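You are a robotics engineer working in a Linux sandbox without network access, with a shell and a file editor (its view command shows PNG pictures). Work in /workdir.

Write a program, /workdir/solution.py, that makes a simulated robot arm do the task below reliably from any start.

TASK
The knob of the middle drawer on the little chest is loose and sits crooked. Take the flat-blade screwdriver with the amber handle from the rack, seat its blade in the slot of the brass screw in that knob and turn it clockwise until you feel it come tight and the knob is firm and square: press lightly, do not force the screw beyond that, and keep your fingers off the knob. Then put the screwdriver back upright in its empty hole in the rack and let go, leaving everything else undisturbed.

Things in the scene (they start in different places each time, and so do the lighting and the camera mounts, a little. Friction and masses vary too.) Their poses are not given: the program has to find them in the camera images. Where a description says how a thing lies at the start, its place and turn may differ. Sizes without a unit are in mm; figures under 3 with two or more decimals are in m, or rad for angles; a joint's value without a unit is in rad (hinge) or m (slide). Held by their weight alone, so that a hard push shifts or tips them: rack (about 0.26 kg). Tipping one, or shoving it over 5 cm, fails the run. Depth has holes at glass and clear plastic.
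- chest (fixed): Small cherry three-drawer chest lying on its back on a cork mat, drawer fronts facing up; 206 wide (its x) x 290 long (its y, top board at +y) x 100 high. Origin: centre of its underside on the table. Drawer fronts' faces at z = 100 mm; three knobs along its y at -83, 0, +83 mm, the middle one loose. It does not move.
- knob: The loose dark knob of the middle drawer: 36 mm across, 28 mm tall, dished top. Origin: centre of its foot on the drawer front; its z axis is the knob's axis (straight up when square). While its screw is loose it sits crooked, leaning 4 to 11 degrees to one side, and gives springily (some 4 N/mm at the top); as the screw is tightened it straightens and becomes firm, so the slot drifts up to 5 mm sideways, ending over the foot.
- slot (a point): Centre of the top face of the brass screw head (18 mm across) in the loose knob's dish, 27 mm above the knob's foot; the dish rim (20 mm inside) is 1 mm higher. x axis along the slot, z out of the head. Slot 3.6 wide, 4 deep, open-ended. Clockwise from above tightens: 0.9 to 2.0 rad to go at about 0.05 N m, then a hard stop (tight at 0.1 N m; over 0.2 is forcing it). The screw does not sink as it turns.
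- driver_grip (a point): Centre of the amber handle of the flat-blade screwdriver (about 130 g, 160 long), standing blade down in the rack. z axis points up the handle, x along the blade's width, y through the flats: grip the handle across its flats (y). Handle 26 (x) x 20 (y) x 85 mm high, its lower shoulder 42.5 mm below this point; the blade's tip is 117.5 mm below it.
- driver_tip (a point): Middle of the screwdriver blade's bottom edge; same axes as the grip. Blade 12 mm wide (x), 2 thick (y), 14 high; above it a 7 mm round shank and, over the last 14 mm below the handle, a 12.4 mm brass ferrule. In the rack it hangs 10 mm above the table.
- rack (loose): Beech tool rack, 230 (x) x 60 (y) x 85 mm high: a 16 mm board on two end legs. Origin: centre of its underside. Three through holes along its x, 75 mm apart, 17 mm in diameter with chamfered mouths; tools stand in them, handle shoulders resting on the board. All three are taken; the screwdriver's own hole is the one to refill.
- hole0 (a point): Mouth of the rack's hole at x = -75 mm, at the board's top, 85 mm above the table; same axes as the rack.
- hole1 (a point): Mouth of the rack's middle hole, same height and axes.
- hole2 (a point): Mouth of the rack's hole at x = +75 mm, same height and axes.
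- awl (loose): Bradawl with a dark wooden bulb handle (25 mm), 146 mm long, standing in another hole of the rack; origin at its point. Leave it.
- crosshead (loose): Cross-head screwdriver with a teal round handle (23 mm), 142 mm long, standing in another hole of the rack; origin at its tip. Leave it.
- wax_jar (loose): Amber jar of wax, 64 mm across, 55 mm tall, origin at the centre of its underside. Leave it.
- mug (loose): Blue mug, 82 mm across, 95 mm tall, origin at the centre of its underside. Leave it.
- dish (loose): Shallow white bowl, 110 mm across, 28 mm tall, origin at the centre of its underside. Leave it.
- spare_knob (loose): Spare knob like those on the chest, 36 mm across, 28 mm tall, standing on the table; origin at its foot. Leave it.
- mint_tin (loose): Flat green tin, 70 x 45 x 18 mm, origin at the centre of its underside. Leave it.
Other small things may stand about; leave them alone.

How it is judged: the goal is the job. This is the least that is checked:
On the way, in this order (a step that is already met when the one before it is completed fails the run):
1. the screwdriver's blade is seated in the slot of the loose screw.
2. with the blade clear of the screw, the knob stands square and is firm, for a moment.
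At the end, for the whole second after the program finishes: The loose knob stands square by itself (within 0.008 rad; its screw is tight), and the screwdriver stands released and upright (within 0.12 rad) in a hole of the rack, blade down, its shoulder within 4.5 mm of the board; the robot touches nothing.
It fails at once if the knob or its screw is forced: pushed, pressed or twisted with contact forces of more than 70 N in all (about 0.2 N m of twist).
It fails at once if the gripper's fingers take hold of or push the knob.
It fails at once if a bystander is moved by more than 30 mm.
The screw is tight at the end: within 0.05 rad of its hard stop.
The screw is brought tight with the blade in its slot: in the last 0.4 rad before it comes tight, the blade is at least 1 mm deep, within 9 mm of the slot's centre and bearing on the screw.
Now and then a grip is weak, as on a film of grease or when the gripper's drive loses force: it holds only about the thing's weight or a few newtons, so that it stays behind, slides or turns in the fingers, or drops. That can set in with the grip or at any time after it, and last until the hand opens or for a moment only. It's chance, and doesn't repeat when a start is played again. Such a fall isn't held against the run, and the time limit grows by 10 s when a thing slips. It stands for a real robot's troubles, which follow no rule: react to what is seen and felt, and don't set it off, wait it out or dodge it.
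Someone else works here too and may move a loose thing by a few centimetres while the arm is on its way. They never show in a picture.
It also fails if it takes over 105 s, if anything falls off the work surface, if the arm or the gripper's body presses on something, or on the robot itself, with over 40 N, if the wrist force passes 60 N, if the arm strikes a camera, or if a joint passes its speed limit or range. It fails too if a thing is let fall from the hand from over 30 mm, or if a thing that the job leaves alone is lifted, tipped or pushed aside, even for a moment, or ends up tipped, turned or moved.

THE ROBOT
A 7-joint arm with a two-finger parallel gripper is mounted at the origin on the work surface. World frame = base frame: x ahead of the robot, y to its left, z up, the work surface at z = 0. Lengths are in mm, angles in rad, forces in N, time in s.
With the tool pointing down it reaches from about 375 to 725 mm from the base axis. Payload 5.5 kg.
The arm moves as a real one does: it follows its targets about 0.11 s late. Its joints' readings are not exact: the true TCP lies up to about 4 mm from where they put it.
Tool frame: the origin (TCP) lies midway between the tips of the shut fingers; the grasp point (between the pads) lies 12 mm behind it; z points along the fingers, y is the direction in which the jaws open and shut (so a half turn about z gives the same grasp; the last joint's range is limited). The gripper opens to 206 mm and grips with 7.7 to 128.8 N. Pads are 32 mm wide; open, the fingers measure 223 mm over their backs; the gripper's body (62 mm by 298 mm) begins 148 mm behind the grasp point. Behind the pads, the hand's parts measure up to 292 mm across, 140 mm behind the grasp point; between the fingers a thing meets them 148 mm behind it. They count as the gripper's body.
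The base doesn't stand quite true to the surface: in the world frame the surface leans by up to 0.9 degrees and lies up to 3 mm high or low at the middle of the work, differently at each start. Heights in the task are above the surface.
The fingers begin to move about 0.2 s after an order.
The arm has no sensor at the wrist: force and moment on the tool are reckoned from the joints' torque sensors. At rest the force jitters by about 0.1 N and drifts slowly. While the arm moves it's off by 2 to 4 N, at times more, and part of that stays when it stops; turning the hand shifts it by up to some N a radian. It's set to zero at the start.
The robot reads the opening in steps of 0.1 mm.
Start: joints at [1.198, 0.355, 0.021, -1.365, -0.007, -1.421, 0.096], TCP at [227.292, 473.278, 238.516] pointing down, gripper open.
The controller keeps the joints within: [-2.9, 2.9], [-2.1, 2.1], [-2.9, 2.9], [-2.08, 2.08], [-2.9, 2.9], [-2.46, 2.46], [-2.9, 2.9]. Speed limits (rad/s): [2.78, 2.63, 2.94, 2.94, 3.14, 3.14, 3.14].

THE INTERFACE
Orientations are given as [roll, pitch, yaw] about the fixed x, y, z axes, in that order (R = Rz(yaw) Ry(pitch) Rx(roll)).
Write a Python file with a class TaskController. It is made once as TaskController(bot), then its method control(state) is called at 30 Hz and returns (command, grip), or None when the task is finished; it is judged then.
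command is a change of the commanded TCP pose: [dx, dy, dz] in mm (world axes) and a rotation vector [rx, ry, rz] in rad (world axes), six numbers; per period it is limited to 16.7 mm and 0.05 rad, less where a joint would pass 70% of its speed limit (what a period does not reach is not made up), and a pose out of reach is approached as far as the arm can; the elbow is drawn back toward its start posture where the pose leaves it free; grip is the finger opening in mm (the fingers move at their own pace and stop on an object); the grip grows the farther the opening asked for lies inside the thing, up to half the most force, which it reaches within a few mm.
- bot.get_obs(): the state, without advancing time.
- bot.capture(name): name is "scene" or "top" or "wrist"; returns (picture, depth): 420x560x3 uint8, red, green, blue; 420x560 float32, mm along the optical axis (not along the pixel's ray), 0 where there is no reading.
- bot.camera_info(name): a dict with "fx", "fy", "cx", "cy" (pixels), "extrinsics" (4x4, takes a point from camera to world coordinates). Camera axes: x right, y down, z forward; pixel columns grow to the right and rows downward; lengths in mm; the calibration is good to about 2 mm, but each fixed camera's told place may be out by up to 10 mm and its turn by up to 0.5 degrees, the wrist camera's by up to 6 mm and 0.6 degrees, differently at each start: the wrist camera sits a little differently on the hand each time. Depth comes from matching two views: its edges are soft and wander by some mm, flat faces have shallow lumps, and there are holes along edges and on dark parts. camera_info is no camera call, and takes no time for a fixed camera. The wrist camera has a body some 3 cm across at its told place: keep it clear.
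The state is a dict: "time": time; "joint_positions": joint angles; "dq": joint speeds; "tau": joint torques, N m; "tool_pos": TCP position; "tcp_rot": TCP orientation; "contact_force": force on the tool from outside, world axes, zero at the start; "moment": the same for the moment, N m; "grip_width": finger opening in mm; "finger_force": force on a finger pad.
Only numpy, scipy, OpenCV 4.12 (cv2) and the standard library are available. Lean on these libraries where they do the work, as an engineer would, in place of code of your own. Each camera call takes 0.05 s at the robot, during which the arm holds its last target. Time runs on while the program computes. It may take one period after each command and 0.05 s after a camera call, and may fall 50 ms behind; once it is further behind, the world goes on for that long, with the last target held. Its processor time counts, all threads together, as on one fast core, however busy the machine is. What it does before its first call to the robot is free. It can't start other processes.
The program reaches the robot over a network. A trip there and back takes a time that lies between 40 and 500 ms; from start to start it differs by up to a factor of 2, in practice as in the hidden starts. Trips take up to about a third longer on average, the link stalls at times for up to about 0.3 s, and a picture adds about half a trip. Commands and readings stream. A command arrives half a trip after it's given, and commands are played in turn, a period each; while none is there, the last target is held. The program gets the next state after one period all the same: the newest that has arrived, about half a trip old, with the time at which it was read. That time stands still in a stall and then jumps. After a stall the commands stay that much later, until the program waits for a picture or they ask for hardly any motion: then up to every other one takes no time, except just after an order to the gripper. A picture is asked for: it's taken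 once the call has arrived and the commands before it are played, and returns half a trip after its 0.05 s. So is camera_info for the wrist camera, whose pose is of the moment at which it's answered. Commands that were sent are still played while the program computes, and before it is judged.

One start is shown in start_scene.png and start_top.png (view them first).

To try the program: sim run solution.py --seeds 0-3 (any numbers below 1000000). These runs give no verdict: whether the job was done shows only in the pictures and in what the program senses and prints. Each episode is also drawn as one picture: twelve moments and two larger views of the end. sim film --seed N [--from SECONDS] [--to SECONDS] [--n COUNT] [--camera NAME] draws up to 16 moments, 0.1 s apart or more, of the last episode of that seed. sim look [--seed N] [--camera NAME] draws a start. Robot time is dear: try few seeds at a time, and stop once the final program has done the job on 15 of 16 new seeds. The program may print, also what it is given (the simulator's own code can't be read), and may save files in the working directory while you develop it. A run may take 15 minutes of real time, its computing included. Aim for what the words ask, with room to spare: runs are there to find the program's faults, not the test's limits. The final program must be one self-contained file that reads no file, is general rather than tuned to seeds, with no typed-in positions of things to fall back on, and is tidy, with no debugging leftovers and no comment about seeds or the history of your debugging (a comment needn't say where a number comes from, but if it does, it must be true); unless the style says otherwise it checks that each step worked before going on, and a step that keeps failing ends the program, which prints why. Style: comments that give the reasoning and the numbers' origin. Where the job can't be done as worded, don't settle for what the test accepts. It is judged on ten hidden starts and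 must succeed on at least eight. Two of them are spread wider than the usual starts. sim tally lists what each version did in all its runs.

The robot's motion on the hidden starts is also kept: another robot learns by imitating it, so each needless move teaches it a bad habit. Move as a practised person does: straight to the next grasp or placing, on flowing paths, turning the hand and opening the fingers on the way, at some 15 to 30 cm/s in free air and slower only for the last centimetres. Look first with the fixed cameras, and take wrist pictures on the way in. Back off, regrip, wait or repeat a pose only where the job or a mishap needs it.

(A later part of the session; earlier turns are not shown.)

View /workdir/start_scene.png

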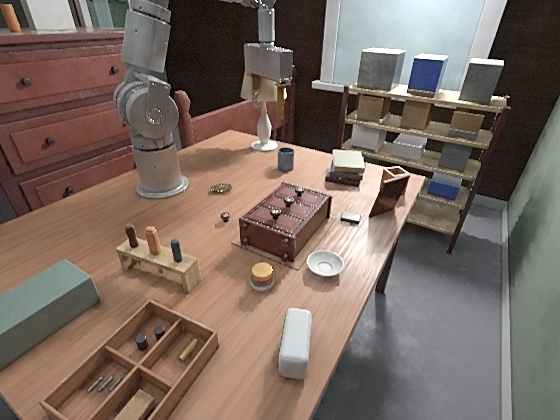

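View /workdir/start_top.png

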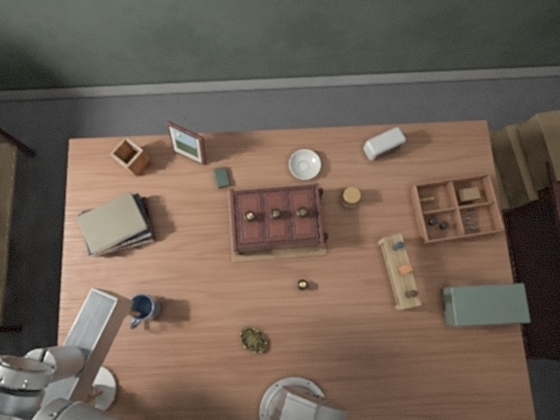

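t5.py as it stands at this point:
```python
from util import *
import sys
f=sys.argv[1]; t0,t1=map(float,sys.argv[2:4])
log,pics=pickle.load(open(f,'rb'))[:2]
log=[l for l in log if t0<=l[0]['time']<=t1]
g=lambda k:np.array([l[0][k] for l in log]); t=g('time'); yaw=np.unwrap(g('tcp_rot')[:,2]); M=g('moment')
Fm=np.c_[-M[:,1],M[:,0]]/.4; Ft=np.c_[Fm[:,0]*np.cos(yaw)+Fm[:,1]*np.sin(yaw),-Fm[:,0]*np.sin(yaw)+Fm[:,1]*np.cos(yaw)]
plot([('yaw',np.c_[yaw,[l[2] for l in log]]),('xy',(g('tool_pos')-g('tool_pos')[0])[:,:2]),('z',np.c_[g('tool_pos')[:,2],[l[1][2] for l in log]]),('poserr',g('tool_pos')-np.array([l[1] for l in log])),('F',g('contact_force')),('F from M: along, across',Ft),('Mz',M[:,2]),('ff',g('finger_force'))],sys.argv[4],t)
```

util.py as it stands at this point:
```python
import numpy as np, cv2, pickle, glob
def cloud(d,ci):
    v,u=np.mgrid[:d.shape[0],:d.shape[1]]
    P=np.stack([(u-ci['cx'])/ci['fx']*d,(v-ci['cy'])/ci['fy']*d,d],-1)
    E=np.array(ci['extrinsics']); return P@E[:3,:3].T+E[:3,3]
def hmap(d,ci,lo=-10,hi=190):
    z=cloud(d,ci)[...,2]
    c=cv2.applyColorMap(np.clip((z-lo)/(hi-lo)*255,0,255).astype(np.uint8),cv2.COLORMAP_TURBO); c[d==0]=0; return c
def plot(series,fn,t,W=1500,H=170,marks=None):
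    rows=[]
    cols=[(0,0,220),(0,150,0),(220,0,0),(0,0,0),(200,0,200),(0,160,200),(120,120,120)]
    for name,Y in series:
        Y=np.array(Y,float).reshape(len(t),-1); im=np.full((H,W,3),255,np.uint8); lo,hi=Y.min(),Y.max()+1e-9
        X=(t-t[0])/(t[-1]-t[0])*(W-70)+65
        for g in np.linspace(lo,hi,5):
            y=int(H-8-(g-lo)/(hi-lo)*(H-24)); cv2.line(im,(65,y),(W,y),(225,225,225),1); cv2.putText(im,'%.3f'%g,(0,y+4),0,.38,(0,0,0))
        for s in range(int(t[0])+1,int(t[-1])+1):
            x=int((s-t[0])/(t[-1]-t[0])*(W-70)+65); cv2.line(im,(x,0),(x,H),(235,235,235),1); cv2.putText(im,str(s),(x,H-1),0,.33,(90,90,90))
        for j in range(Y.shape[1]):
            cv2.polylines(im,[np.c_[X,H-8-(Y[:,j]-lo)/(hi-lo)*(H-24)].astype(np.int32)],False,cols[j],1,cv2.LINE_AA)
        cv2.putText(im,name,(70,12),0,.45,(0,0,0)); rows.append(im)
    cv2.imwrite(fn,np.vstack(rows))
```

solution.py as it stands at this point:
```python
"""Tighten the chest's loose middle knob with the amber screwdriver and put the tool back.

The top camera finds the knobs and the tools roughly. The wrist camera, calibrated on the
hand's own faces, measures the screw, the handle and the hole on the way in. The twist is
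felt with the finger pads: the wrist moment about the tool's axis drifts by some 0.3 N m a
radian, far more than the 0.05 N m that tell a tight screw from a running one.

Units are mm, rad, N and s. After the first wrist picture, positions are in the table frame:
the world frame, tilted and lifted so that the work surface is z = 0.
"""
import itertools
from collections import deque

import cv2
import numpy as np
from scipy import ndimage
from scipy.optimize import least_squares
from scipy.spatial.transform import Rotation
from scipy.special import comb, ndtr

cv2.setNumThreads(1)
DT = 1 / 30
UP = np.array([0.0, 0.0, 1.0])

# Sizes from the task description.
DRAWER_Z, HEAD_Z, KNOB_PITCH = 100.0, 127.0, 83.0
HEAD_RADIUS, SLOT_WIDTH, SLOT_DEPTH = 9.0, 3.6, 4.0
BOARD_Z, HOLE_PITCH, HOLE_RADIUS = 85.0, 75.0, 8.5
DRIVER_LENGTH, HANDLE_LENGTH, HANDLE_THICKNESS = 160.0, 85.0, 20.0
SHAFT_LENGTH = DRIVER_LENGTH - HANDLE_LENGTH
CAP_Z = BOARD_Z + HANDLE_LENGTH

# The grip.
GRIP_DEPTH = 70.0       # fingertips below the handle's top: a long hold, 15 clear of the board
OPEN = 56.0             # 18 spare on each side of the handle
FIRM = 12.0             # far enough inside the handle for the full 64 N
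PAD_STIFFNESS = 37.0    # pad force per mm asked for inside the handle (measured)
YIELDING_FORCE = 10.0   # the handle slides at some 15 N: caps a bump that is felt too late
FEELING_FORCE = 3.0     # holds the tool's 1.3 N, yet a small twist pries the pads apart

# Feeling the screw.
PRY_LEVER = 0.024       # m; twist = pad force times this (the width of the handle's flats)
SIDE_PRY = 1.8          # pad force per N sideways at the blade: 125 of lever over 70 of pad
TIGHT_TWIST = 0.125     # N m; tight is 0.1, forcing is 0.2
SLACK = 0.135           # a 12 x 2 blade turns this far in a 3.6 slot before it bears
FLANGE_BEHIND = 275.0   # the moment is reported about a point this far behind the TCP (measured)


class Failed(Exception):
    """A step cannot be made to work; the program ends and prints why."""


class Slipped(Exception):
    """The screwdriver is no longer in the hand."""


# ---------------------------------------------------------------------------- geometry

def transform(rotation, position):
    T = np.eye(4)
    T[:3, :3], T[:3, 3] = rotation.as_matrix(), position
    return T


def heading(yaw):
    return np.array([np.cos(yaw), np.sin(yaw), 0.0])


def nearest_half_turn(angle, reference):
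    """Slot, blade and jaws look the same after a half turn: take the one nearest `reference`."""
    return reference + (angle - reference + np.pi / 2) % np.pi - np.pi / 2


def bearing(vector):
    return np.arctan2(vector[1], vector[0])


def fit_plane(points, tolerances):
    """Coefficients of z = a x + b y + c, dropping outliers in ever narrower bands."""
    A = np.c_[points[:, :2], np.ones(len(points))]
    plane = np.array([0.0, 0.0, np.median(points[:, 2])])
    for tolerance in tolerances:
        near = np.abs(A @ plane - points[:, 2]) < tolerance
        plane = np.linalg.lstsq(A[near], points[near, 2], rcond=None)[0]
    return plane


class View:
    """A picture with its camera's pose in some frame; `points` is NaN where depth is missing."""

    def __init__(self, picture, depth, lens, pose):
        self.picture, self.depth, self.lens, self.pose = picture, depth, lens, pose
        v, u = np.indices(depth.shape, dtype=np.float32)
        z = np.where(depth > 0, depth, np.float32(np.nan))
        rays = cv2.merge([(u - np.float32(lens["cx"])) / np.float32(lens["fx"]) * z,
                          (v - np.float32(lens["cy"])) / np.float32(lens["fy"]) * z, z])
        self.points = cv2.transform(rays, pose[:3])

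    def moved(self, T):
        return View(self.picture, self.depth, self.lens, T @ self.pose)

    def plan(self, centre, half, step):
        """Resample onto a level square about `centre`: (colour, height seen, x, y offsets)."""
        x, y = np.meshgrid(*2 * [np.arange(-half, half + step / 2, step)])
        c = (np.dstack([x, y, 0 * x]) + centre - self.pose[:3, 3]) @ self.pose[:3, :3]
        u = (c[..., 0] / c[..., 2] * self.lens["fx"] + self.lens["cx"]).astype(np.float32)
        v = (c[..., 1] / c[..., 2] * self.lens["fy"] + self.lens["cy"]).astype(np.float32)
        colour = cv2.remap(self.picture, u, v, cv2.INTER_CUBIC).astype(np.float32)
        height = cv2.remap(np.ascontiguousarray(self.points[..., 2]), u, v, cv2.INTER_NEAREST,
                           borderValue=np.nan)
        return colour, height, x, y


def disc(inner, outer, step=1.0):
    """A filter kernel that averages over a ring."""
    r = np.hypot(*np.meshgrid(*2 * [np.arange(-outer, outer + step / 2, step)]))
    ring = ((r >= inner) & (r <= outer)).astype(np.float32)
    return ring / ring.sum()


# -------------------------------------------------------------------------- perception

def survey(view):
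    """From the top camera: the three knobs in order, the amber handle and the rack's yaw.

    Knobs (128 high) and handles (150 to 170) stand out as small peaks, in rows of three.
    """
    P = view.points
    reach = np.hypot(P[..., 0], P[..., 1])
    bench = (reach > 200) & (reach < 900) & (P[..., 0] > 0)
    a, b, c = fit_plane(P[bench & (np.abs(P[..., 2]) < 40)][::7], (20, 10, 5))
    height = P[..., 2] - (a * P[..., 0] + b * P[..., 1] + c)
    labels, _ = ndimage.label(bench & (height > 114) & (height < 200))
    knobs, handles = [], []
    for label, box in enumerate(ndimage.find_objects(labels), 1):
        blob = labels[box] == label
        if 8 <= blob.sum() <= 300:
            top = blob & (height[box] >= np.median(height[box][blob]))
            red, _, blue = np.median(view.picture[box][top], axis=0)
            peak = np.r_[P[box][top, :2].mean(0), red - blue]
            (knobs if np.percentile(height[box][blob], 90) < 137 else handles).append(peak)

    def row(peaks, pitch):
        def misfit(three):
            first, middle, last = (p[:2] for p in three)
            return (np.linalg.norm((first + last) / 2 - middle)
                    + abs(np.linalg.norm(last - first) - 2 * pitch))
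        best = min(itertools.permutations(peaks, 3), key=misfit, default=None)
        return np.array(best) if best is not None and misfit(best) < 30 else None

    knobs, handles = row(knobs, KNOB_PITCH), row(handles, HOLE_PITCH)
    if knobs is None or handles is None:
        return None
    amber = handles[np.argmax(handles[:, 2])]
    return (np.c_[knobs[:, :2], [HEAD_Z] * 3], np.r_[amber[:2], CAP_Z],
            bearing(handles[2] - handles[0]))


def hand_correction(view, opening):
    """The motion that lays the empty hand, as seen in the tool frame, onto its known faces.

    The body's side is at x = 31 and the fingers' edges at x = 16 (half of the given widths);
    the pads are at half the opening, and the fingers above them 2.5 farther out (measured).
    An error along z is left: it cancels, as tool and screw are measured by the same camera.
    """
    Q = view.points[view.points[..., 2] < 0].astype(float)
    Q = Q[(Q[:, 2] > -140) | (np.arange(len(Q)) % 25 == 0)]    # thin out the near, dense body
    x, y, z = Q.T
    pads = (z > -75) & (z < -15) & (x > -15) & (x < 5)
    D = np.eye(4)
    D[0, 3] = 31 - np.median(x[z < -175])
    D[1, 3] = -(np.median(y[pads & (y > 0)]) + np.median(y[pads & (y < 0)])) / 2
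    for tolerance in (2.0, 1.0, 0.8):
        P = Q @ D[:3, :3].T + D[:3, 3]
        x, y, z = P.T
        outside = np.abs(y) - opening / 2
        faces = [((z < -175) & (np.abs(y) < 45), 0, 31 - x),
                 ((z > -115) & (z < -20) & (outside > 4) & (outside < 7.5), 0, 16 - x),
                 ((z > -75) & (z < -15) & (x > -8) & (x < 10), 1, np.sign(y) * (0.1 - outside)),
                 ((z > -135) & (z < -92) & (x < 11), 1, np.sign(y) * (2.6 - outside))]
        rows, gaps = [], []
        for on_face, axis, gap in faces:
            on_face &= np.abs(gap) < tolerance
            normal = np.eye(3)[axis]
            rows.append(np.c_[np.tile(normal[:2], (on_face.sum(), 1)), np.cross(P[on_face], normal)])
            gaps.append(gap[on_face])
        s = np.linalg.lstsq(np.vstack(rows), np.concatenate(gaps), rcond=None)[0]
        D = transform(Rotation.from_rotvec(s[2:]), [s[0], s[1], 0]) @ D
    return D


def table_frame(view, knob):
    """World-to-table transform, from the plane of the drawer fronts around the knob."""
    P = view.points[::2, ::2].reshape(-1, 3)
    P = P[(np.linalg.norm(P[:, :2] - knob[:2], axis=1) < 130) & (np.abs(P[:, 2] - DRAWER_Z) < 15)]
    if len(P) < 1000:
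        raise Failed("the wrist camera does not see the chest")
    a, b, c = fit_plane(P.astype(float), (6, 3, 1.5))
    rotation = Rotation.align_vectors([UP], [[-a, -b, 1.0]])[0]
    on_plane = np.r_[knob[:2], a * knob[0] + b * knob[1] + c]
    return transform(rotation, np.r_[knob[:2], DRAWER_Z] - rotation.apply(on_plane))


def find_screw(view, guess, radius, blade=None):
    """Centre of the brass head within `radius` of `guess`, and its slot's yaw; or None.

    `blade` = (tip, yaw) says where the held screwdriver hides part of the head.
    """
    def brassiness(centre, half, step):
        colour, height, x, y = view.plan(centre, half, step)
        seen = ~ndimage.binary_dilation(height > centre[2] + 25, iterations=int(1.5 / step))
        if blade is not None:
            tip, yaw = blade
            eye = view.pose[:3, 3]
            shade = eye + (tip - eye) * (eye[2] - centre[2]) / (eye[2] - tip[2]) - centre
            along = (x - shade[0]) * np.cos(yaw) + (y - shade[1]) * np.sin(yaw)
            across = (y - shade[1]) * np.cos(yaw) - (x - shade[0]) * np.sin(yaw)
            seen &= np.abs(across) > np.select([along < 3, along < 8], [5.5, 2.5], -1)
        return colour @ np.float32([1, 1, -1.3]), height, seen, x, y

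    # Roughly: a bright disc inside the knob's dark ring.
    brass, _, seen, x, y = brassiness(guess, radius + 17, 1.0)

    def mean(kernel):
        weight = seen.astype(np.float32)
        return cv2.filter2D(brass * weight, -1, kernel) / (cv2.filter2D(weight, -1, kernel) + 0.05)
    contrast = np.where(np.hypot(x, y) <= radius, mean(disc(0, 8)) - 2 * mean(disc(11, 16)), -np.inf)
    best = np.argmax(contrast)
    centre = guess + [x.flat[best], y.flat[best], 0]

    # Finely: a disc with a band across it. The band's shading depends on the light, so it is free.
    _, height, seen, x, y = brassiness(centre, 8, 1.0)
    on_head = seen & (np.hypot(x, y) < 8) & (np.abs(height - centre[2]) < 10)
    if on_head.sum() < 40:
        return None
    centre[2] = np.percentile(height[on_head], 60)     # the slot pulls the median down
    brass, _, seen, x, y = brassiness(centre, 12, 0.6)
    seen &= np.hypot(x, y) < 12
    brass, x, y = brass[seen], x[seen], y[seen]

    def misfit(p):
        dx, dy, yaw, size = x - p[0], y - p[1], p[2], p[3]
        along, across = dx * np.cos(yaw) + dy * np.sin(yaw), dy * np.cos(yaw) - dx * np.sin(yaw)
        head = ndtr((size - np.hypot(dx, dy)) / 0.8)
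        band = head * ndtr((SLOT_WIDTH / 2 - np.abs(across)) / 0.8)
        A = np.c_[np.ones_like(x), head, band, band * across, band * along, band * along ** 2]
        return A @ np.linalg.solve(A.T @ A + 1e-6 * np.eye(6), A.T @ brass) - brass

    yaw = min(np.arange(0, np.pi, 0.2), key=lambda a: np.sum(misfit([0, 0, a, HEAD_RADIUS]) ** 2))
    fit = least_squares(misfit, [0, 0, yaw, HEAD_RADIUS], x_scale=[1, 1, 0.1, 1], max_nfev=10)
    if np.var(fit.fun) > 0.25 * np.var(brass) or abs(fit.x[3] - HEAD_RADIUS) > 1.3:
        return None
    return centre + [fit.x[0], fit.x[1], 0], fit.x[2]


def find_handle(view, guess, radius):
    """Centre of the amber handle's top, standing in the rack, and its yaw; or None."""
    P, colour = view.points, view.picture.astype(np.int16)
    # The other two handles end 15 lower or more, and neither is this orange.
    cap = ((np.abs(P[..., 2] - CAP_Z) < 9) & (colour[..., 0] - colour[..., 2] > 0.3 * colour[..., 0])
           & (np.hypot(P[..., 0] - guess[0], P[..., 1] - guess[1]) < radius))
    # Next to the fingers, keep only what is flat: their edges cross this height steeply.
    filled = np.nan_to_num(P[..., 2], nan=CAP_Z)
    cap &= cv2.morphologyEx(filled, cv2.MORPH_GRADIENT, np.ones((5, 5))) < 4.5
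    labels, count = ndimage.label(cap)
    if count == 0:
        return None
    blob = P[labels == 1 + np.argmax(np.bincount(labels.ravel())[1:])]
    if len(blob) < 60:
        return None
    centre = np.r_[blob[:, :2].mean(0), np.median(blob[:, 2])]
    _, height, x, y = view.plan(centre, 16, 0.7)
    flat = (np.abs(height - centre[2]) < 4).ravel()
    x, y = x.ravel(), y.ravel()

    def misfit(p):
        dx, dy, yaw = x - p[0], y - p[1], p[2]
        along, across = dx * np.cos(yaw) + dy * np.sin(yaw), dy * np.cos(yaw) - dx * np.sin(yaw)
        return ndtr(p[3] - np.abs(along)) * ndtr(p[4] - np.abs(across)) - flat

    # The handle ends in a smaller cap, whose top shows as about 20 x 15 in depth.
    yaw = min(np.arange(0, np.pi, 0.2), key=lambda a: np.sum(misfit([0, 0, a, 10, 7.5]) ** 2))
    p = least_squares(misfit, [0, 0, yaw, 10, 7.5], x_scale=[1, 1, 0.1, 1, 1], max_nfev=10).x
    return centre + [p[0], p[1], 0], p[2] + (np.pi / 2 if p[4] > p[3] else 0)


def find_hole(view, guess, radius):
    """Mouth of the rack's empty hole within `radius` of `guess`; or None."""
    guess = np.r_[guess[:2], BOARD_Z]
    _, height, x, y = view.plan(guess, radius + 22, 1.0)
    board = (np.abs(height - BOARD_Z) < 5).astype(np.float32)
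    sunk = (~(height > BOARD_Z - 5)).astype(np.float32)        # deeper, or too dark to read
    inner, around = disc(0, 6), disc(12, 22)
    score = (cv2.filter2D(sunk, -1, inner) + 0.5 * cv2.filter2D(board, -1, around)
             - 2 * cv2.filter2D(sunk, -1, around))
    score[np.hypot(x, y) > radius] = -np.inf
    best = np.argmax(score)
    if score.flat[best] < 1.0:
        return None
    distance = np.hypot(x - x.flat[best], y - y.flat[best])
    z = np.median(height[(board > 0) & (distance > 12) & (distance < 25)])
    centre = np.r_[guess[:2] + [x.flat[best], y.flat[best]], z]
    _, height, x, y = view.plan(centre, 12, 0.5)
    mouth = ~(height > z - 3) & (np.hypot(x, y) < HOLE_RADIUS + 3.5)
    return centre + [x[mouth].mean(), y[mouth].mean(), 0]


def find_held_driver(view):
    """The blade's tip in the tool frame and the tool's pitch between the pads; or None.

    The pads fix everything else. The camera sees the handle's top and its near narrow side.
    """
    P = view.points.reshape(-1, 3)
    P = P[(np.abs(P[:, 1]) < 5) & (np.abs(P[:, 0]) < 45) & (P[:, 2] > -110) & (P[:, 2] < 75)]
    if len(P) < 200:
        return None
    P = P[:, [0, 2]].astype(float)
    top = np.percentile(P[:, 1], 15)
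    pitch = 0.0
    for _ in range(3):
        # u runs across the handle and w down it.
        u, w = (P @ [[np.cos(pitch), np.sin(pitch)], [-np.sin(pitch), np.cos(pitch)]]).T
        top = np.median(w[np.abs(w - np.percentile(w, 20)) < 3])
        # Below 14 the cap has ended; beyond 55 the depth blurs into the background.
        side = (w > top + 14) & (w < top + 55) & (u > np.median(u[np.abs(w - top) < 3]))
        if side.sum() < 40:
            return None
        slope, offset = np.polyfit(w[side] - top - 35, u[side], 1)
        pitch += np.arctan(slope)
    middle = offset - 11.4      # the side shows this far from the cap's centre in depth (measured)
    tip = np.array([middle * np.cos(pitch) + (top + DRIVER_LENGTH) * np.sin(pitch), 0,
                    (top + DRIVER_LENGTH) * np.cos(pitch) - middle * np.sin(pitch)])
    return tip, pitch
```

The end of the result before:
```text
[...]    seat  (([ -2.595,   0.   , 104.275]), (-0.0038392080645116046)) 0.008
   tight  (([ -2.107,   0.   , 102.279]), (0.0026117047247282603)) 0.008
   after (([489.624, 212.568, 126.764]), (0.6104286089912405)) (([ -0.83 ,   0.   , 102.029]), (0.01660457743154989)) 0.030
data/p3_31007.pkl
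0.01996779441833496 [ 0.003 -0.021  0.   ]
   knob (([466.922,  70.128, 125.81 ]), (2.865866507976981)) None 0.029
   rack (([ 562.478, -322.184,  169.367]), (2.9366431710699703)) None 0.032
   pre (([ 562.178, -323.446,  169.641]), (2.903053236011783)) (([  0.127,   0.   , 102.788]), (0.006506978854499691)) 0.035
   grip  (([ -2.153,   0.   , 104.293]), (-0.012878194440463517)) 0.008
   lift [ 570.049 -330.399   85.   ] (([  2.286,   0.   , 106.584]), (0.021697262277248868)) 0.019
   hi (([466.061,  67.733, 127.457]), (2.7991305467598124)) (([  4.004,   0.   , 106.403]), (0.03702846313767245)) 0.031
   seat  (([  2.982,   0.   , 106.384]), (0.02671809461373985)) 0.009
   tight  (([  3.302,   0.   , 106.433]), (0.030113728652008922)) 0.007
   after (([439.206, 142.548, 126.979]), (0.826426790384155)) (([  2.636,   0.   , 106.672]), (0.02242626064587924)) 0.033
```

```bash
cd /workdir; python3 t5.py data/p3_31007.pkl 8 14 w0.png; sim film --seed 1 --from 10.6 --to 13 --n 12
```

View /workdir/w0.png

```bash
cd /workdir; ls -t pics | head -3
```

```text
picture: /workdir/pics/part_1_1.png
```

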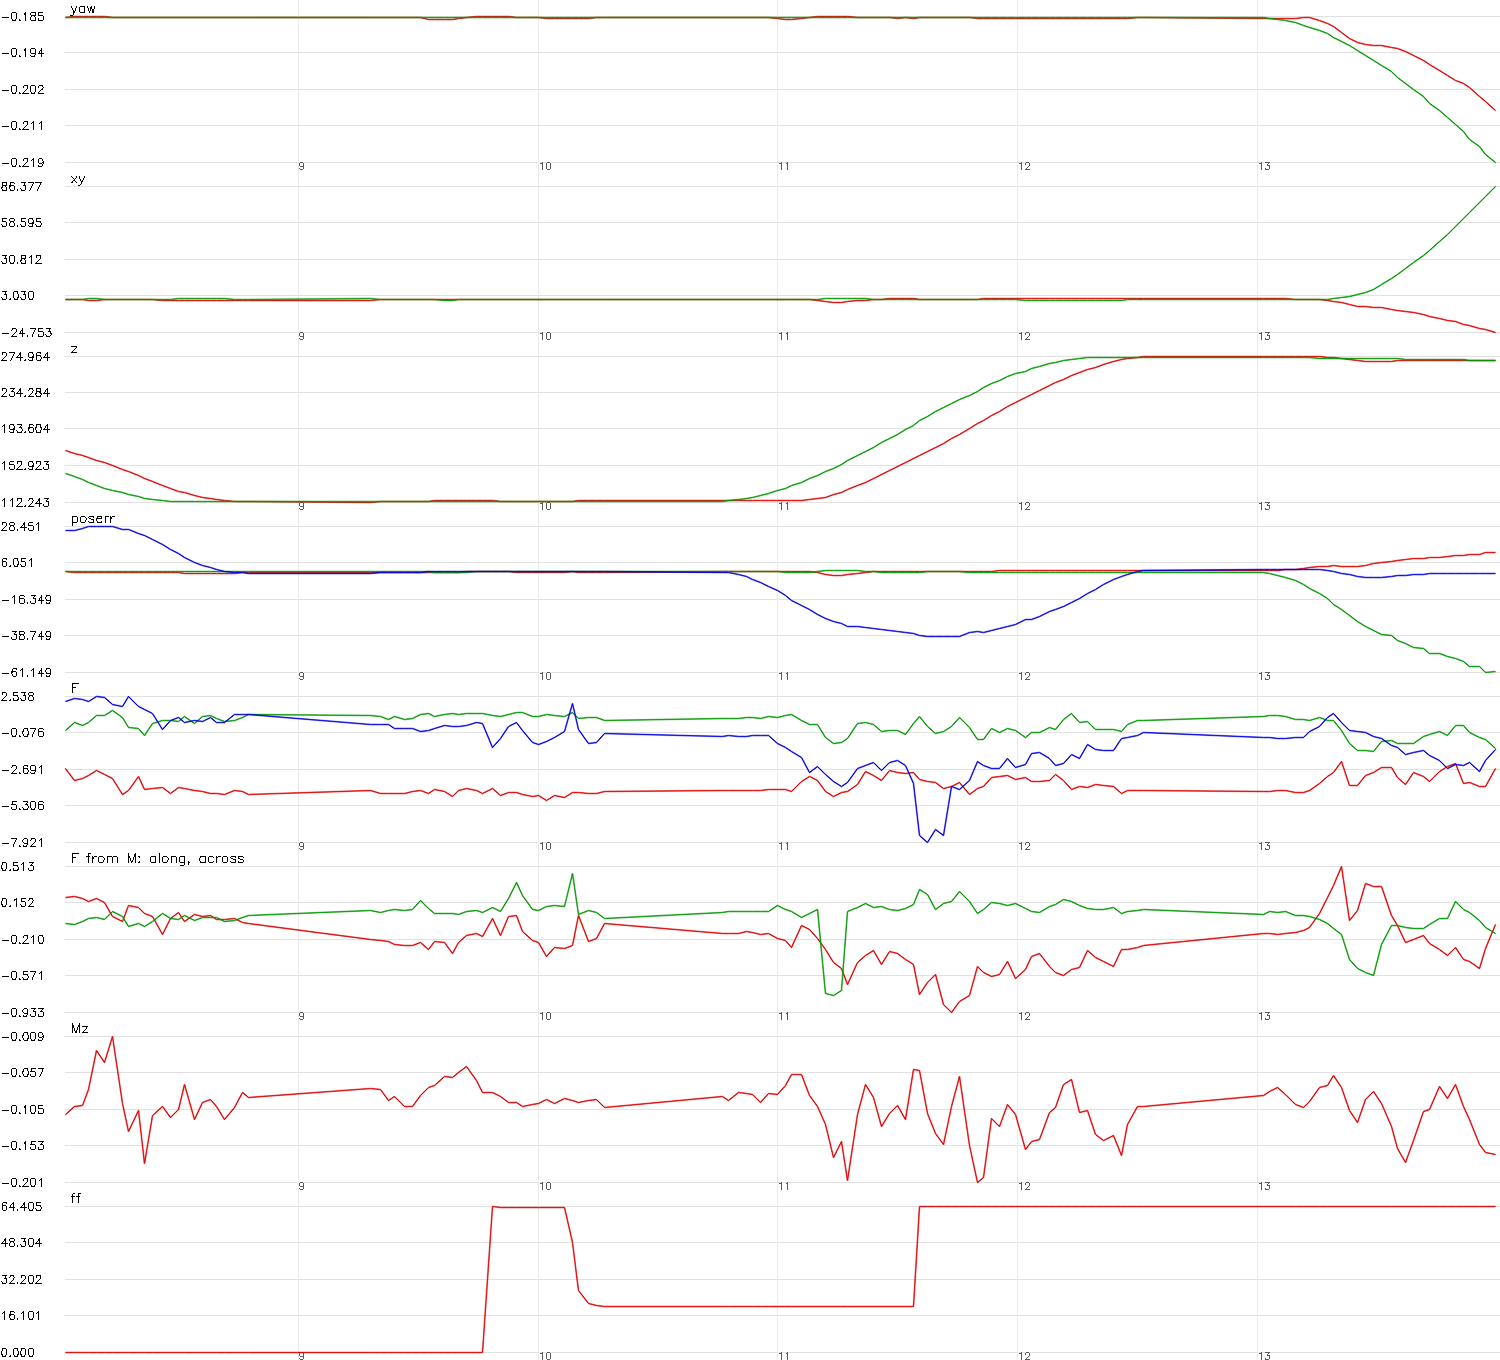

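```text
part_1_1.png
part_0_2.png
film_11_2.png
```

View /workdir/pics/part_1_1.png

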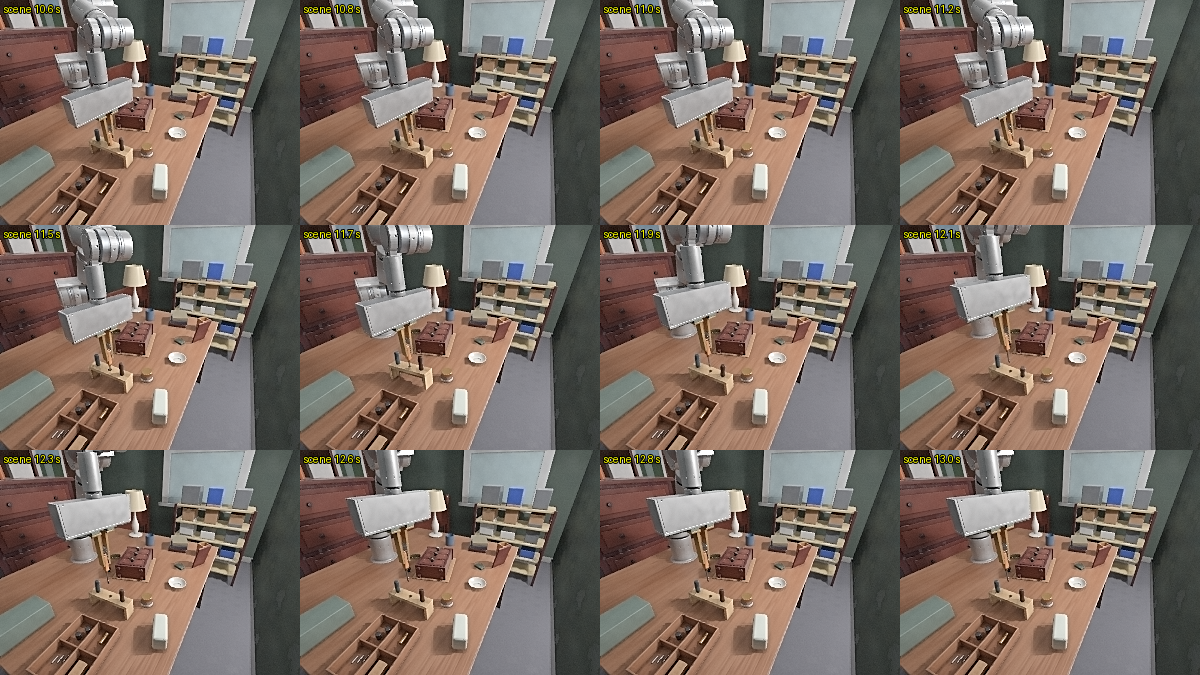

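```bash
cd /workdir; python3 - <<'E'
s=open('solution.py').read()
s=s.replace('''    middle = offset - 11.4      # the side shows this far from the cap's centre in depth (measured)
''','''    middle = offset - 11.4      # the side shows this far from the cap's centre in depth (measured)
    # The pitch scatters by about 0.01 and is nil unless the tool has slipped: discount small ones.
    trusted = pitch ** 3 / (pitch ** 2 + 0.012 ** 2)
    middle += (top + 35) * (pitch - trusted)
    pitch = trusted
''')
s+='''

# ------------------------------------------------------------------------------ the arm

class Arm:
    """Commanded pose, readings and wrist pictures, all in the table frame.

    The methods that move are generators of (command, grip), one per period.
    """
    ACCELERATION = 700.0
    TURN_RATE = 1.35        # a period allows 1.5 rad/s

    def __init__(self, bot):
        self.bot = bot
        self.frame = np.eye(4)
        self.grip = OPEN
        self.speed = 0.0
        self.recent = deque(maxlen=8)
        self.lens = bot.camera_info("wrist")
        self.state = bot.get_obs()
        self.told_mount = np.linalg.inv(self.pose) @ self.lens["extrinsics"]
        self.corrections = []
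        self.aim_from(self.pose)

    def aim_from(self, pose):
        self.position = pose[:3, 3].copy()
        roll, pitch, self.yaw = Rotation.from_matrix(pose[:3, :3] @ np.diag([1, -1, -1])).as_euler("xyz")
        self.lean = np.array([roll, pitch])

    def set_frame(self, frame):
        aim = frame @ np.linalg.inv(self.frame) @ transform(self.rotation(self.yaw, self.lean), self.position)
        self.frame = frame
        self.aim_from(aim)

    @staticmethod
    def rotation(yaw, lean):
        return Rotation.from_euler("xyz", [np.pi + lean[0], lean[1], yaw])

    # Readings.

    def sense(self, state):
        self.state = state
        self.recent.append(state)

    @property
    def pose(self):
        return self.frame @ transform(Rotation.from_euler("xyz", self.state["tcp_rot"]), self.state["tool_pos"])

    @property
    def felt_yaw(self):
        return self.yaw + (bearing(self.pose[:, 0]) - self.yaw + np.pi) % (2 * np.pi) - np.pi

    def mean(self, key, count):
        return np.mean([s[key] for s in list(self.recent)[-count:]], axis=0)

    def look(self, calibrate=False):
        """A wrist picture, as views in the table frame and in the tool frame. The arm must be still."""
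        picture, depth = self.bot.capture("wrist")
        self.state = self.bot.get_obs()
        if calibrate:
            told = View(picture, depth, self.lens, self.told_mount)
            self.corrections.append(hand_correction(told, self.state["grip_width"]))
        mount = np.mean(self.corrections, axis=0) @ self.told_mount
        in_hand = View(picture, depth, self.lens, mount)
        return in_hand.moved(self.pose), in_hand

    # Motion.

    def step(self, position, yaw, lean=None):
        lean = self.lean if lean is None else lean
        turn = (self.rotation(yaw, lean) * self.rotation(self.yaw, self.lean).inv()).as_rotvec()
        to_world = self.frame[:3, :3].T
        command = np.r_[to_world @ (position - self.position), to_world @ turn]
        self.position, self.yaw, self.lean = np.array(position, float), yaw, lean
        return command, self.grip

    def hold(self, seconds):
        self.speed = 0.0
        for _ in range(round(seconds / DT)):
            yield self.step(self.position, self.yaw)

    def glide(self, points, yaw=None, pitch=None, speed=280.0, end_speed=0.0, turn=(0.0, 1.0), stop=None):
        """Follow the Bezier curve from here over `points`, turning over the share `turn` of the way.

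        Starts at the speed the last move ended with. Returns True if `stop()` cut it short.
        """
        control = np.array([self.position, *points])
        n = len(control) - 1
        u = np.linspace(0, 1, 200)[:, None]
        k = np.arange(n + 1)
        path = (comb(n, k) * u ** k * (1 - u) ** (n - k)) @ control
        ds = np.maximum(np.linalg.norm(np.diff(path, axis=0), axis=1), 1e-3)
        s = np.r_[0, np.cumsum(ds)]

        # Turn at an even rate with eased ends, which takes the least time under a rate limit.
        share = (s / s[-1] - turn[0]) / (turn[1] - turn[0])
        rate = np.clip(np.minimum(share, 1 - share) / 0.2, 0, 1)
        turned = np.r_[0, np.cumsum((rate[1:] + rate[:-1]) * ds)]
        start = np.r_[self.lean, self.yaw]
        end = np.r_[self.lean if pitch is None else (0.0, pitch), self.yaw if yaw is None else yaw]
        angles = start + np.outer(turned / turned[-1], end - start)

        v = np.minimum(np.sqrt(self.speed ** 2 + 2 * self.ACCELERATION * s),
                       np.sqrt(end_speed ** 2 + 2 * self.ACCELERATION * (s[-1] - s)))
        v = np.minimum(v, np.maximum(speed, np.sqrt(np.maximum(self.speed ** 2 - 2 * self.ACCELERATION * s, 0))))
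        dt = np.maximum(2 * ds / (v[1:] + v[:-1]), np.linalg.norm(np.diff(angles, axis=0), axis=1) / self.TURN_RATE)
        t = np.r_[0, np.cumsum(dt)]
        track = np.c_[path, angles]
        for now in np.linspace(0, t[-1], int(np.ceil(t[-1] / DT)) + 1)[1:]:
            if stop is not None and stop():
                self.speed = 0.0
                return True
            row = np.array([np.interp(now, t, column) for column in track.T])
            yield self.step(row[:3], row[5], row[3:5])
        self.speed = end_speed
        return False


class SideForce:
    """Sideways force on the blade, from the moment: its long lever makes it far quieter than the force.

    The moment's bias turns with the hand, so it is learned from the moves in free air.
    """

    def __init__(self, arm):
        self.arm = arm
        self.samples = []
        self.turning_bias = self.fixed_bias = 0j

    def learn(self):
        x, y, _ = self.arm.state["moment"]
        self.samples.append((np.exp(1j * self.arm.state["tcp_rot"][2]), x + 1j * y))

    def zero(self):
        turn, moment = (np.array(self.samples) - np.mean(self.samples, axis=0)).T
        self.turning_bias = np.vdot(turn, moment) / (np.vdot(turn, turn).real + 3.0)
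        self.fixed_bias = 0j
        self.fixed_bias = self.moment(6)

    def moment(self, count):
        x, y, _ = self.arm.mean("moment", count)
        return x + 1j * y - self.turning_bias * np.exp(1j * self.arm.state["tcp_rot"][2]) - self.fixed_bias

    def read(self, reach, count=2):
        """Force on a point `reach` beyond the TCP."""
        moment = self.moment(count) / ((FLANGE_BEHIND + reach) / 1000)
        return np.array([-moment.imag, moment.real, 0.0])


# ------------------------------------------------------------------------------ the job

def squeeze(force):
    """The opening to ask for to hold the handle with this pad force."""
    return HANDLE_THICKNESS - force / PAD_STIFFNESS


class TaskController:
    HOVER = 30.0        # blade above the screw for the last picture
    CARRY_Z = 170.0     # blade's height near the rack: the other handles end at about 155

    def __init__(self, bot):
        self.bot = bot
        self.arm = self.side = None
        self.in_free_air = True
        self.job = self.run()

    def control(self, state):
        if self.arm is not None:
            self.arm.sense(state)
            if self.in_free_air:
                self.side.learn()
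        try:
            return next(self.job)
        except StopIteration:
            print("Done: the knob is tight and the screwdriver is back in the rack.")
        except (Failed, Slipped) as why:
            print(f"Stopped: {why}.")
        return None

    def run(self):
        knobs, handle, rack_yaw = self.look_from_above()
        self.arm = Arm(self.bot)
        self.side = SideForce(self.arm)
        yield from self.inspect_knob(knobs)
        yield from self.take_driver(handle, rack_yaw)
        for _ in range(3):
            yield from self.seat_blade()
            turned_to = yield from self.tighten()
            if (yield from self.withdraw_and_check(turned_to)):
                break
        else:
            yield from self.put_back()
            raise Failed("the screw would not come tight")
        yield from self.put_back()

    def look_from_above(self):
        lens = self.bot.camera_info("top")
        for _ in range(3):
            found = survey(View(*self.bot.capture("top"), lens, np.array(lens["extrinsics"])))
            if found is not None:
                return found
        raise Failed("the top camera does not show the chest and the rack")

    def inspect_knob(self, knobs):
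        """The chest lies on the way to the rack: measure the slot, the knob's lean and the table's tilt."""
        arm = self.arm
        # Row of knobs across the picture, and far enough ahead that no finger hides one.
        yaw = nearest_half_turn(bearing(knobs[2] - knobs[0]) + np.pi / 2, 0.3)
        spot = np.r_[(knobs[1] - 40 * heading(yaw))[:2], 200.0]
        # The turn waits until the wide hand has left the things near its start.
        yield from arm.glide([spot], yaw, turn=(0.2, 1.0))
        yield from arm.hold(0.25)
        for _ in range(2):
            view, _ = arm.look(calibrate=True)
            change = table_frame(view, knobs[1])
            arm.set_frame(change @ arm.frame)
            view = view.moved(change)
            middle = find_screw(view, knobs[1], 35)
            if middle is not None:
                break
        else:
            raise Failed("the loose knob's screw was not found")
        self.slot, self.slot_yaw = middle
        # The loose knob's foot is midway between the two firm knobs.
        pitch = (knobs[2] - knobs[0]) / 2
        outer = [find_screw(view, self.slot + sign * pitch, 14) for sign in (-1, 1)]
        self.drift = np.zeros(3)
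        if all(screw is not None for screw in outer):
            self.drift[:2] = ((outer[0][0] + outer[1][0]) / 2 - self.slot)[:2]
        print(f"Slot at {self.slot.round(1)}, yaw {self.slot_yaw:.3f}, off its foot by {np.linalg.norm(self.drift):.2f}.")

    # Taking the screwdriver.

    def take_driver(self, handle, rack_yaw):
        arm = self.arm
        yaw = nearest_half_turn(rack_yaw, 0.0)
        spot = handle - 20 * heading(yaw) + 35 * UP
        yield from arm.glide([spot], yaw, pitch=0.0)
        yield from arm.hold(0.25)
        view, _ = arm.look(calibrate=True)
        found = find_handle(view, handle, 90)
        if found is None:
            raise Failed("the amber handle was not found in the rack")
        cap, yaw = found[0], nearest_half_turn(found[1], yaw)
        yield from arm.glide([cap + 20 * UP, cap + 10 * UP, cap - GRIP_DEPTH * UP], yaw, speed=160, turn=(0.0, 0.5))
        yield from self.grip_and_draw(cap)

    def grip_and_draw(self, cap):
        """With the open fingers around the handle: centre them, grip, and draw the tool out."""
        arm = self.arm
        for _ in range(4):
            yield from arm.hold(0.25)
            found = find_handle(arm.look()[0], cap, 60)
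            if found is None:
                raise Failed("the handle is not between the fingers")
            cap, yaw = found[0], nearest_half_turn(found[1], arm.yaw)
            home = cap - GRIP_DEPTH * UP
            if np.linalg.norm((home - arm.position)[:2]) < 5:
                arm.grip = FIRM     # the fingers take longer to close than this correction takes
            yield from arm.glide([home], yaw, speed=60)
            arm.grip = FIRM
            self.hole, self.hole_yaw = cap - HANDLE_LENGTH * UP, yaw
            self.tip, self.pitch = np.array([0.0, 0.0, DRIVER_LENGTH - GRIP_DEPTH]), 0.0
            if (yield from self.await_grip()) and (yield from self.draw_out(home)):
                return
            print("The grip is poor: taking hold again.")
            yield from arm.glide([home], speed=80)
            arm.grip = OPEN
            yield from self.await_opening()
        raise Failed("the screwdriver could not be gripped firmly")

    def grip_is_firm(self):
        state = self.arm.state
        return state["finger_force"] > 50 and abs(state["grip_width"] - HANDLE_THICKNESS) < 1.0

    def await_grip(self):
        for _ in range(round(1.8 / DT)):
            if self.grip_is_firm():
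                return True
            yield from self.arm.hold(DT)
        return False

    def await_opening(self):
        for _ in range(round(2.0 / DT)):
            if self.arm.state["grip_width"] > HANDLE_THICKNESS + 12:
                return
            yield from self.arm.hold(DT)
        raise Failed("the fingers do not open")

    def draw_out(self, home):
        """Lift the tool clear of the rack. False if it must be set down again while still in its hole."""
        arm = self.arm
        # The blade passes the hole with 2.4 to spare, and would lift the rack if it caught under
        # the board. The arm holds its line best when slow, and a weak grip lets the tool swing.
        if (yield from arm.glide([home + 55 * UP], speed=70, end_speed=70, stop=lambda: not self.grip_is_firm())):
            return False
        yield from arm.glide([np.r_[home[:2], self.CARRY_Z + self.tip[2]]], speed=200)
        yield from arm.hold(0.2)
        view, in_hand = arm.look()
        if not self.measure_driver(in_hand):
            raise Slipped("the screwdriver slipped out of the hand")
        return True

    def measure_driver(self, in_hand):
        found = find_held_driver(in_hand) if self.arm.state["grip_width"] > HANDLE_THICKNESS - 3 else None
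        if found is not None:
            self.tip, self.pitch = found
            print(f"Blade in hand at {self.tip.round(1)}, pitch {self.pitch:.3f}.")
        return found is not None

    def hand_for(self, tip, yaw):
        """Where the TCP must be for the blade's tip to be at `tip`, with the tool upright."""
        return tip - Arm.rotation(yaw, (0.0, self.pitch)).apply(self.tip)

    def felt_tip(self):
        return (self.arm.pose @ np.r_[self.tip, 1])[:3]

    # The screw.

    def seat_blade(self):
        arm = self.arm
        # The last joint ends at 2.9, and the turn may take 2.5 clockwise from here.
        yaw = nearest_half_turn(self.slot_yaw, bearing(self.slot) + 1.2)
        for _ in range(4):
            hover = self.hand_for(self.slot + self.HOVER * UP, yaw)
            high = np.r_[hover[:2], max(arm.position[2], hover[2] + 12)]
            if np.linalg.norm(hover - arm.position) > 1:
                yield from arm.glide([high, high, hover], yaw, self.pitch, turn=(0.0, 0.95))
            yield from arm.hold(0.6)    # joint friction leaves 1 or 2 mm, which the servo then works off
            view, in_hand = arm.look()
            if not self.measure_driver(in_hand):
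                raise Slipped("the screwdriver slipped out of the hand")
            found = find_screw(view, self.slot, 10, (self.felt_tip(), yaw))
            if found is None:
                continue
            self.drift[:2] *= 1.0
            self.slot = found[0]
            near = self.hand_for(self.slot + 9 * UP, yaw)
            yield from arm.glide([near + 8 * UP, near], pitch=self.pitch, speed=45, end_speed=25)
            arm.grip = squeeze(YIELDING_FORCE)
            yield from arm.glide([near - 7 * UP], speed=15, end_speed=5)
            self.in_free_air = False
            self.side.zero()
            depth = yield from self.feel_down(self.slot[2], SLOT_DEPTH + 2.5, 5.0)
            print(f"Blade stopped {depth:.1f} below the head.")
            if 1.8 < depth < SLOT_DEPTH + 2.0:
                return
            arm.grip = FIRM
        raise Failed("the blade would not go into the slot")

    def give_way(self, gain=0.2):
        """This period's sideways step away from what the blade presses on (`gain` in mm/s per N).

        Blade and knob together give about 4 N/mm and a reading may be 0.7 s old: more would swing.
        """
        force = self.side.read(self.tip[2])
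        return gain * DT * force * min(1.0, 6.0 / (np.linalg.norm(force) + 1e-9))

    def feel_down(self, surface, deepest, speed):
        """Lower the blade until it bears; returns how far below `surface` its tip then is."""
        arm = self.arm
        unloaded = arm.mean("contact_force", 6)[2]
        for _ in range(round(6.0 / DT)):
            depth = surface - self.felt_tip()[2]
            if arm.mean("contact_force", 2)[2] - unloaded > 4.0 or depth > deepest - 0.4:
                break
            floor = self.hand_for((surface - deepest) * UP, arm.yaw)[2]
            descent = np.clip(arm.position[2] - floor, 0, speed * DT)
            yield arm.step(arm.position + self.give_way() - descent * UP, arm.yaw)
        arm.speed = 0.0
        return depth

    def tighten(self):
        """Turn clockwise until the pads feel the stop. Returns the yaw the hand reached."""
        arm = self.arm
        arm.grip = squeeze(FEELING_FORCE)
        start, offset = arm.yaw, arm.position - self.hand_for(self.slot, arm.yaw)
        rate, felt = 0.15, 0
        while start - arm.yaw < 2.6:
            across = abs(self.side.read(self.tip[2], 1) @ heading(arm.yaw + np.pi / 2))
            pad = arm.state["finger_force"]
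            if start - arm.felt_yaw > 0.5:
                felt = felt + 1 if pad * PRY_LEVER > TIGHT_TWIST and pad > SIDE_PRY * across + 1.5 else 0
                if felt >= 3:
                    break
            yaw = arm.yaw - (rate * DT if arm.felt_yaw - arm.yaw < 0.1 else 0)
            offset += self.give_way() - 0.1 * DT * UP
            progress = np.clip((start - yaw - 0.2) / 1.45, 0, 1)
            yield arm.step(self.hand_for(self.slot + progress * self.drift, yaw) + offset, yaw)
        print(f"Turned {start - arm.yaw:.2f}; pad force {pad:.1f}.")
        return arm.yaw

    def withdraw_and_check(self, turned_to):
        arm = self.arm
        arm.grip = FIRM
        yaw = arm.yaw + 0.15
        for _ in range(9):
            yield arm.step(arm.position, arm.yaw + 0.15 / 9)
        clear = arm.position + 45 * UP
        yield from arm.glide([clear, clear - 14 * heading(yaw)], speed=150)
        self.in_free_air = True
        yield from arm.hold(0.3)
        view, in_hand = arm.look()
        if not self.measure_driver(in_hand):
            raise Slipped("the screwdriver slipped out of the hand")
        found = find_screw(view, self.slot + self.drift, 10, (self.felt_tip(), yaw))
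        if found is not None:
            lag = nearest_half_turn(found[1], turned_to) - turned_to
            print(f"Lag {lag:.3f}; screw turned {(self.slot_yaw - found[1]) % np.pi:.3f}, moved {(found[0] - self.slot).round(2)} of {self.drift.round(2)}")
        return True

    # Putting it back.

    def put_back(self):
        arm = self.arm
        # The hole is round, so the hand need not turn back all the way; across the rack, though,
        # the opening fingers have the most room.
        yaw = nearest_half_turn(self.hole_yaw, np.clip(arm.yaw, -1.2, 0.6))
        spot = self.hand_for(np.r_[self.hole[:2], self.CARRY_Z], yaw) - 12 * heading(yaw)
        yield from arm.glide([np.r_[arm.position[:2] * 0.7 + spot[:2] * 0.3, spot[2] + 5], spot], yaw, self.pitch)
        yield from arm.hold(0.4)
        view, in_hand = arm.look()
        if not self.measure_driver(in_hand):
            raise Slipped("the screwdriver slipped out of the hand")
        hole = find_hole(view, self.hole, 55)
        if hole is None:
            raise Failed("the empty hole was not found")
        print(f"Hole moved by {(hole - self.hole).round(1)}")
        self.hole = hole
        mouth = self.hand_for(hole, yaw)
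        yield from arm.glide([mouth + 60 * UP, mouth + 45 * UP, mouth + 22 * UP], pitch=self.pitch, speed=150, end_speed=60)
        arm.grip = squeeze(YIELDING_FORCE)
        yield from arm.glide([mouth + 6 * UP], speed=50, end_speed=25)
        self.in_free_air = False
        unloaded = arm.mean("contact_force", 6)[2]

        def blocked():
            return arm.mean("contact_force", 2)[2] - unloaded > 6

        seated = mouth - (SHAFT_LENGTH - 0.5) * UP
        for goal, speed, end_speed in ((mouth - 6 * UP, 25, 25), (seated + 18 * UP, 80, 35), (seated, 35, 0)):
            if (yield from arm.glide([goal], speed=speed, end_speed=end_speed, stop=blocked)):
                break
        print(f"Shoulder {self.felt_tip()[2] + SHAFT_LENGTH - hole[2]:.1f} above.")
        yield from arm.hold(0.1)
        arm.grip = OPEN
        yield from self.await_opening()
        yield from arm.glide([arm.position + (GRIP_DEPTH + 30) * UP], speed=180)
        yield from arm.hold(0.2)
        found = find_handle(arm.look()[0], hole, 40)
        if found is None or abs(found[0][2] - HANDLE_LENGTH - hole[2]) > 3.5:
            raise Failed("the screwdriver does not stand home in its hole")
        print((found[0] - hole).round(1))
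'''
open('solution.py','w').write(s)
E
cat > harness.py <<'E'

import pickle as _pk, sys as _sys
_TC = TaskController
class _Bot:
    def __init__(s,b,pics): s.b=b; s.pics=pics
    def get_obs(s): return s.b.get_obs()
    def camera_info(s,n):
        r=s.b.camera_info(n); s.__dict__['k'+n]=r; return r
    def capture(s,n):
        r=s.b.capture(n); s.pics.append([_sys._getframe(2).f_code.co_name,r[0],r[1],s.__dict__.get('k'+n),s.b.get_obs(),None,None]); return r
_look=Arm.look
def _lk(s,*a,**k):
    r=_look(s,*a,**k); p=s.bot.pics[-1]; p[0]=_sys._getframe(1).f_code.co_name; p[5]=r[0].pose; p[6]=r[1].pose; return r
Arm.look=_lk
class TaskController(_TC):
    def __init__(s,bot):
        s._pics=[]; s._log=[]; super().__init__(_Bot(bot,s._pics))
    def _tag(s):
        g=s.job; n=[]
        while g is not None and hasattr(g,'gi_code'):
            if g.gi_code.co_name not in('glide','hold','run'): n.append(g.gi_code.co_name)
            g=g.gi_yieldfrom
        return n[-1] if n else ''
    def control(s,st):
        try: r=super().control(st)
        except Exception:
            import traceback; traceback.print_exc(file=_sys.stdout); r=None
        a=s.arm
        if a is not None:
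            Fi=np.linalg.inv(a.frame)
            s._log.append((dict(st),(Fi@np.r_[a.position,1])[:3],a.yaw,s._tag(),a.grip,s.side.read(90,1) if len(a.recent) else np.zeros(3)))
        if r is None:
            i=int(s.bot.ktop['extrinsics'][0][3]*100); print('id',i)
            _pk.dump((s._log,s._pics),open('data/r_%d.pkl'%i,'wb'))
        return r
E
cat > go.sh <<'E'
cat solution.py harness.py > dev.py; sim run dev.py --seeds $1 | grep -v "drawn, picture"
E
cat > tp.py <<'E'
from util import *
import sys
# tp.py out tags id...
cols=[]
for i in sys.argv[3:]:
    log,pics=pickle.load(open('data/r_%s.pkl'%i,'rb'))
    if ':' in sys.argv[2]: a,b=map(float,sys.argv[2].split(':')); log=[l for l in log if a<=l[0]['time']<=b]
    else: log=[l for l in log if l[3] in sys.argv[2].split(',')]
    g=lambda k:np.array([l[0][k] for l in log]); t=g('time'); yaw=np.unwrap(g('tcp_rot')[:,2]); Fm=np.array([l[5] for l in log])
    Ft=np.c_[Fm[:,0]*np.cos(yaw)+Fm[:,1]*np.sin(yaw),-Fm[:,0]*np.sin(yaw)+Fm[:,1]*np.cos(yaw)]
    plot([(i+' yaw',yaw-yaw[0]),('xy',(g('tool_pos')-g('tool_pos')[0])[:,:2]),('z',g('tool_pos')[:,2]),('xyerr',(g('tool_pos')-np.array([l[1] for l in log]))[:,:2].clip(-4,4)),('Fz',g('contact_force')[:,2]),('along(r), across(g)',Ft),('Mz',g('moment')[:,2]),('ff',np.minimum(g('finger_force'),15)),('w',g('grip_width').clip(19,22))],'tmp.png',t,W=1900//len(sys.argv[3:]),H=150)
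    cols.append(cv2.imread('tmp.png'))
cv2.imwrite(sys.argv[1],np.hstack(cols))
E
sh go.sh 1-3
```

```text
seed 1: ran (30.27 s, 0.15 s of it while the program computed)
  peaks (forces smoothed over 0.04 s; joint_speed as a share of its limit): {'wrist_N': 29.58, 'joint_speed': 0.35}
  printed:
    Slot at [467.3  67.1 125.5], yaw 2.843, off its foot by 4.00.
    Blade in hand at [ 0.5  0.  87.6], pitch 0.000.
    Blade in hand at [ 0.7  0.  87.6], pitch 0.000.
    Blade stopped 3.6 below the head.
    Turned 0.55; pad force 6.0.
    Blade in hand at [ 0.6  0.  86.6], pitch 0.001.
    Lag 0.218; screw turned 0.337, moved [-0.69 -1.51 -0.72] of [-1.61 -3.66  0.  ]
    Blade in hand at [ 1.1  0.  86.5], pitch 0.005.
    Hole moved by [0.1 0.9 1.7]
    Shoulder 9.6 above.
    [-0.7 -0.4 84.5]
    Done: the knob is tight and the screwdriver is back in the rack.
    id 31007
seed 2: ran (36.28 s, 0.12 s of it while the program computed)
  peaks (forces smoothed over 0.04 s; joint_speed as a share of its limit): {'wrist_N': 40.31, 'joint_speed': 0.29}
  printed:
    Slot at [493.  214.2 126.1], yaw 1.952, off its foot by 3.17.
    Blade in hand at [ 0.3  0.  89.4], pitch 0.000.
    Blade in hand at [ 0.4  0.  89.4], pitch -0.000.
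    Blade stopped 2.8 below the head.
    Turned 1.69; pad force 5.6.
    Blade in hand at [ 1.8  0.  87.1], pitch 0.016.
    Lag 0.364; screw turned 1.331, moved [-2.51 -1.95  0.05] of [-2.5  -1.94  0.  ]
    Blade in hand at [ 0.   0.  87.1], pitch 0.001.
    Hole moved by [ 0.1  0.8 -1.7]
    Shoulder 10.6 above.
    [ 0.5  0.5 86. ]
    Done: the knob is tight and the screwdriver is back in the rack.
    id 30235
seed 3: stopped at 8.27 s: the force at the wrist passed 60 N (8.27 s, 0.07 s of it while the program computed)
  peaks (forces smoothed over 0.04 s; joint_speed as a share of its limit): {'wrist_N': 72.43, 'joint_speed': 0.22}
  printed:
    Slot at [552.2  47.3 125.6], yaw 2.851, off its foot by 4.65.
    The grip is poor: taking hold again.
3 run
```

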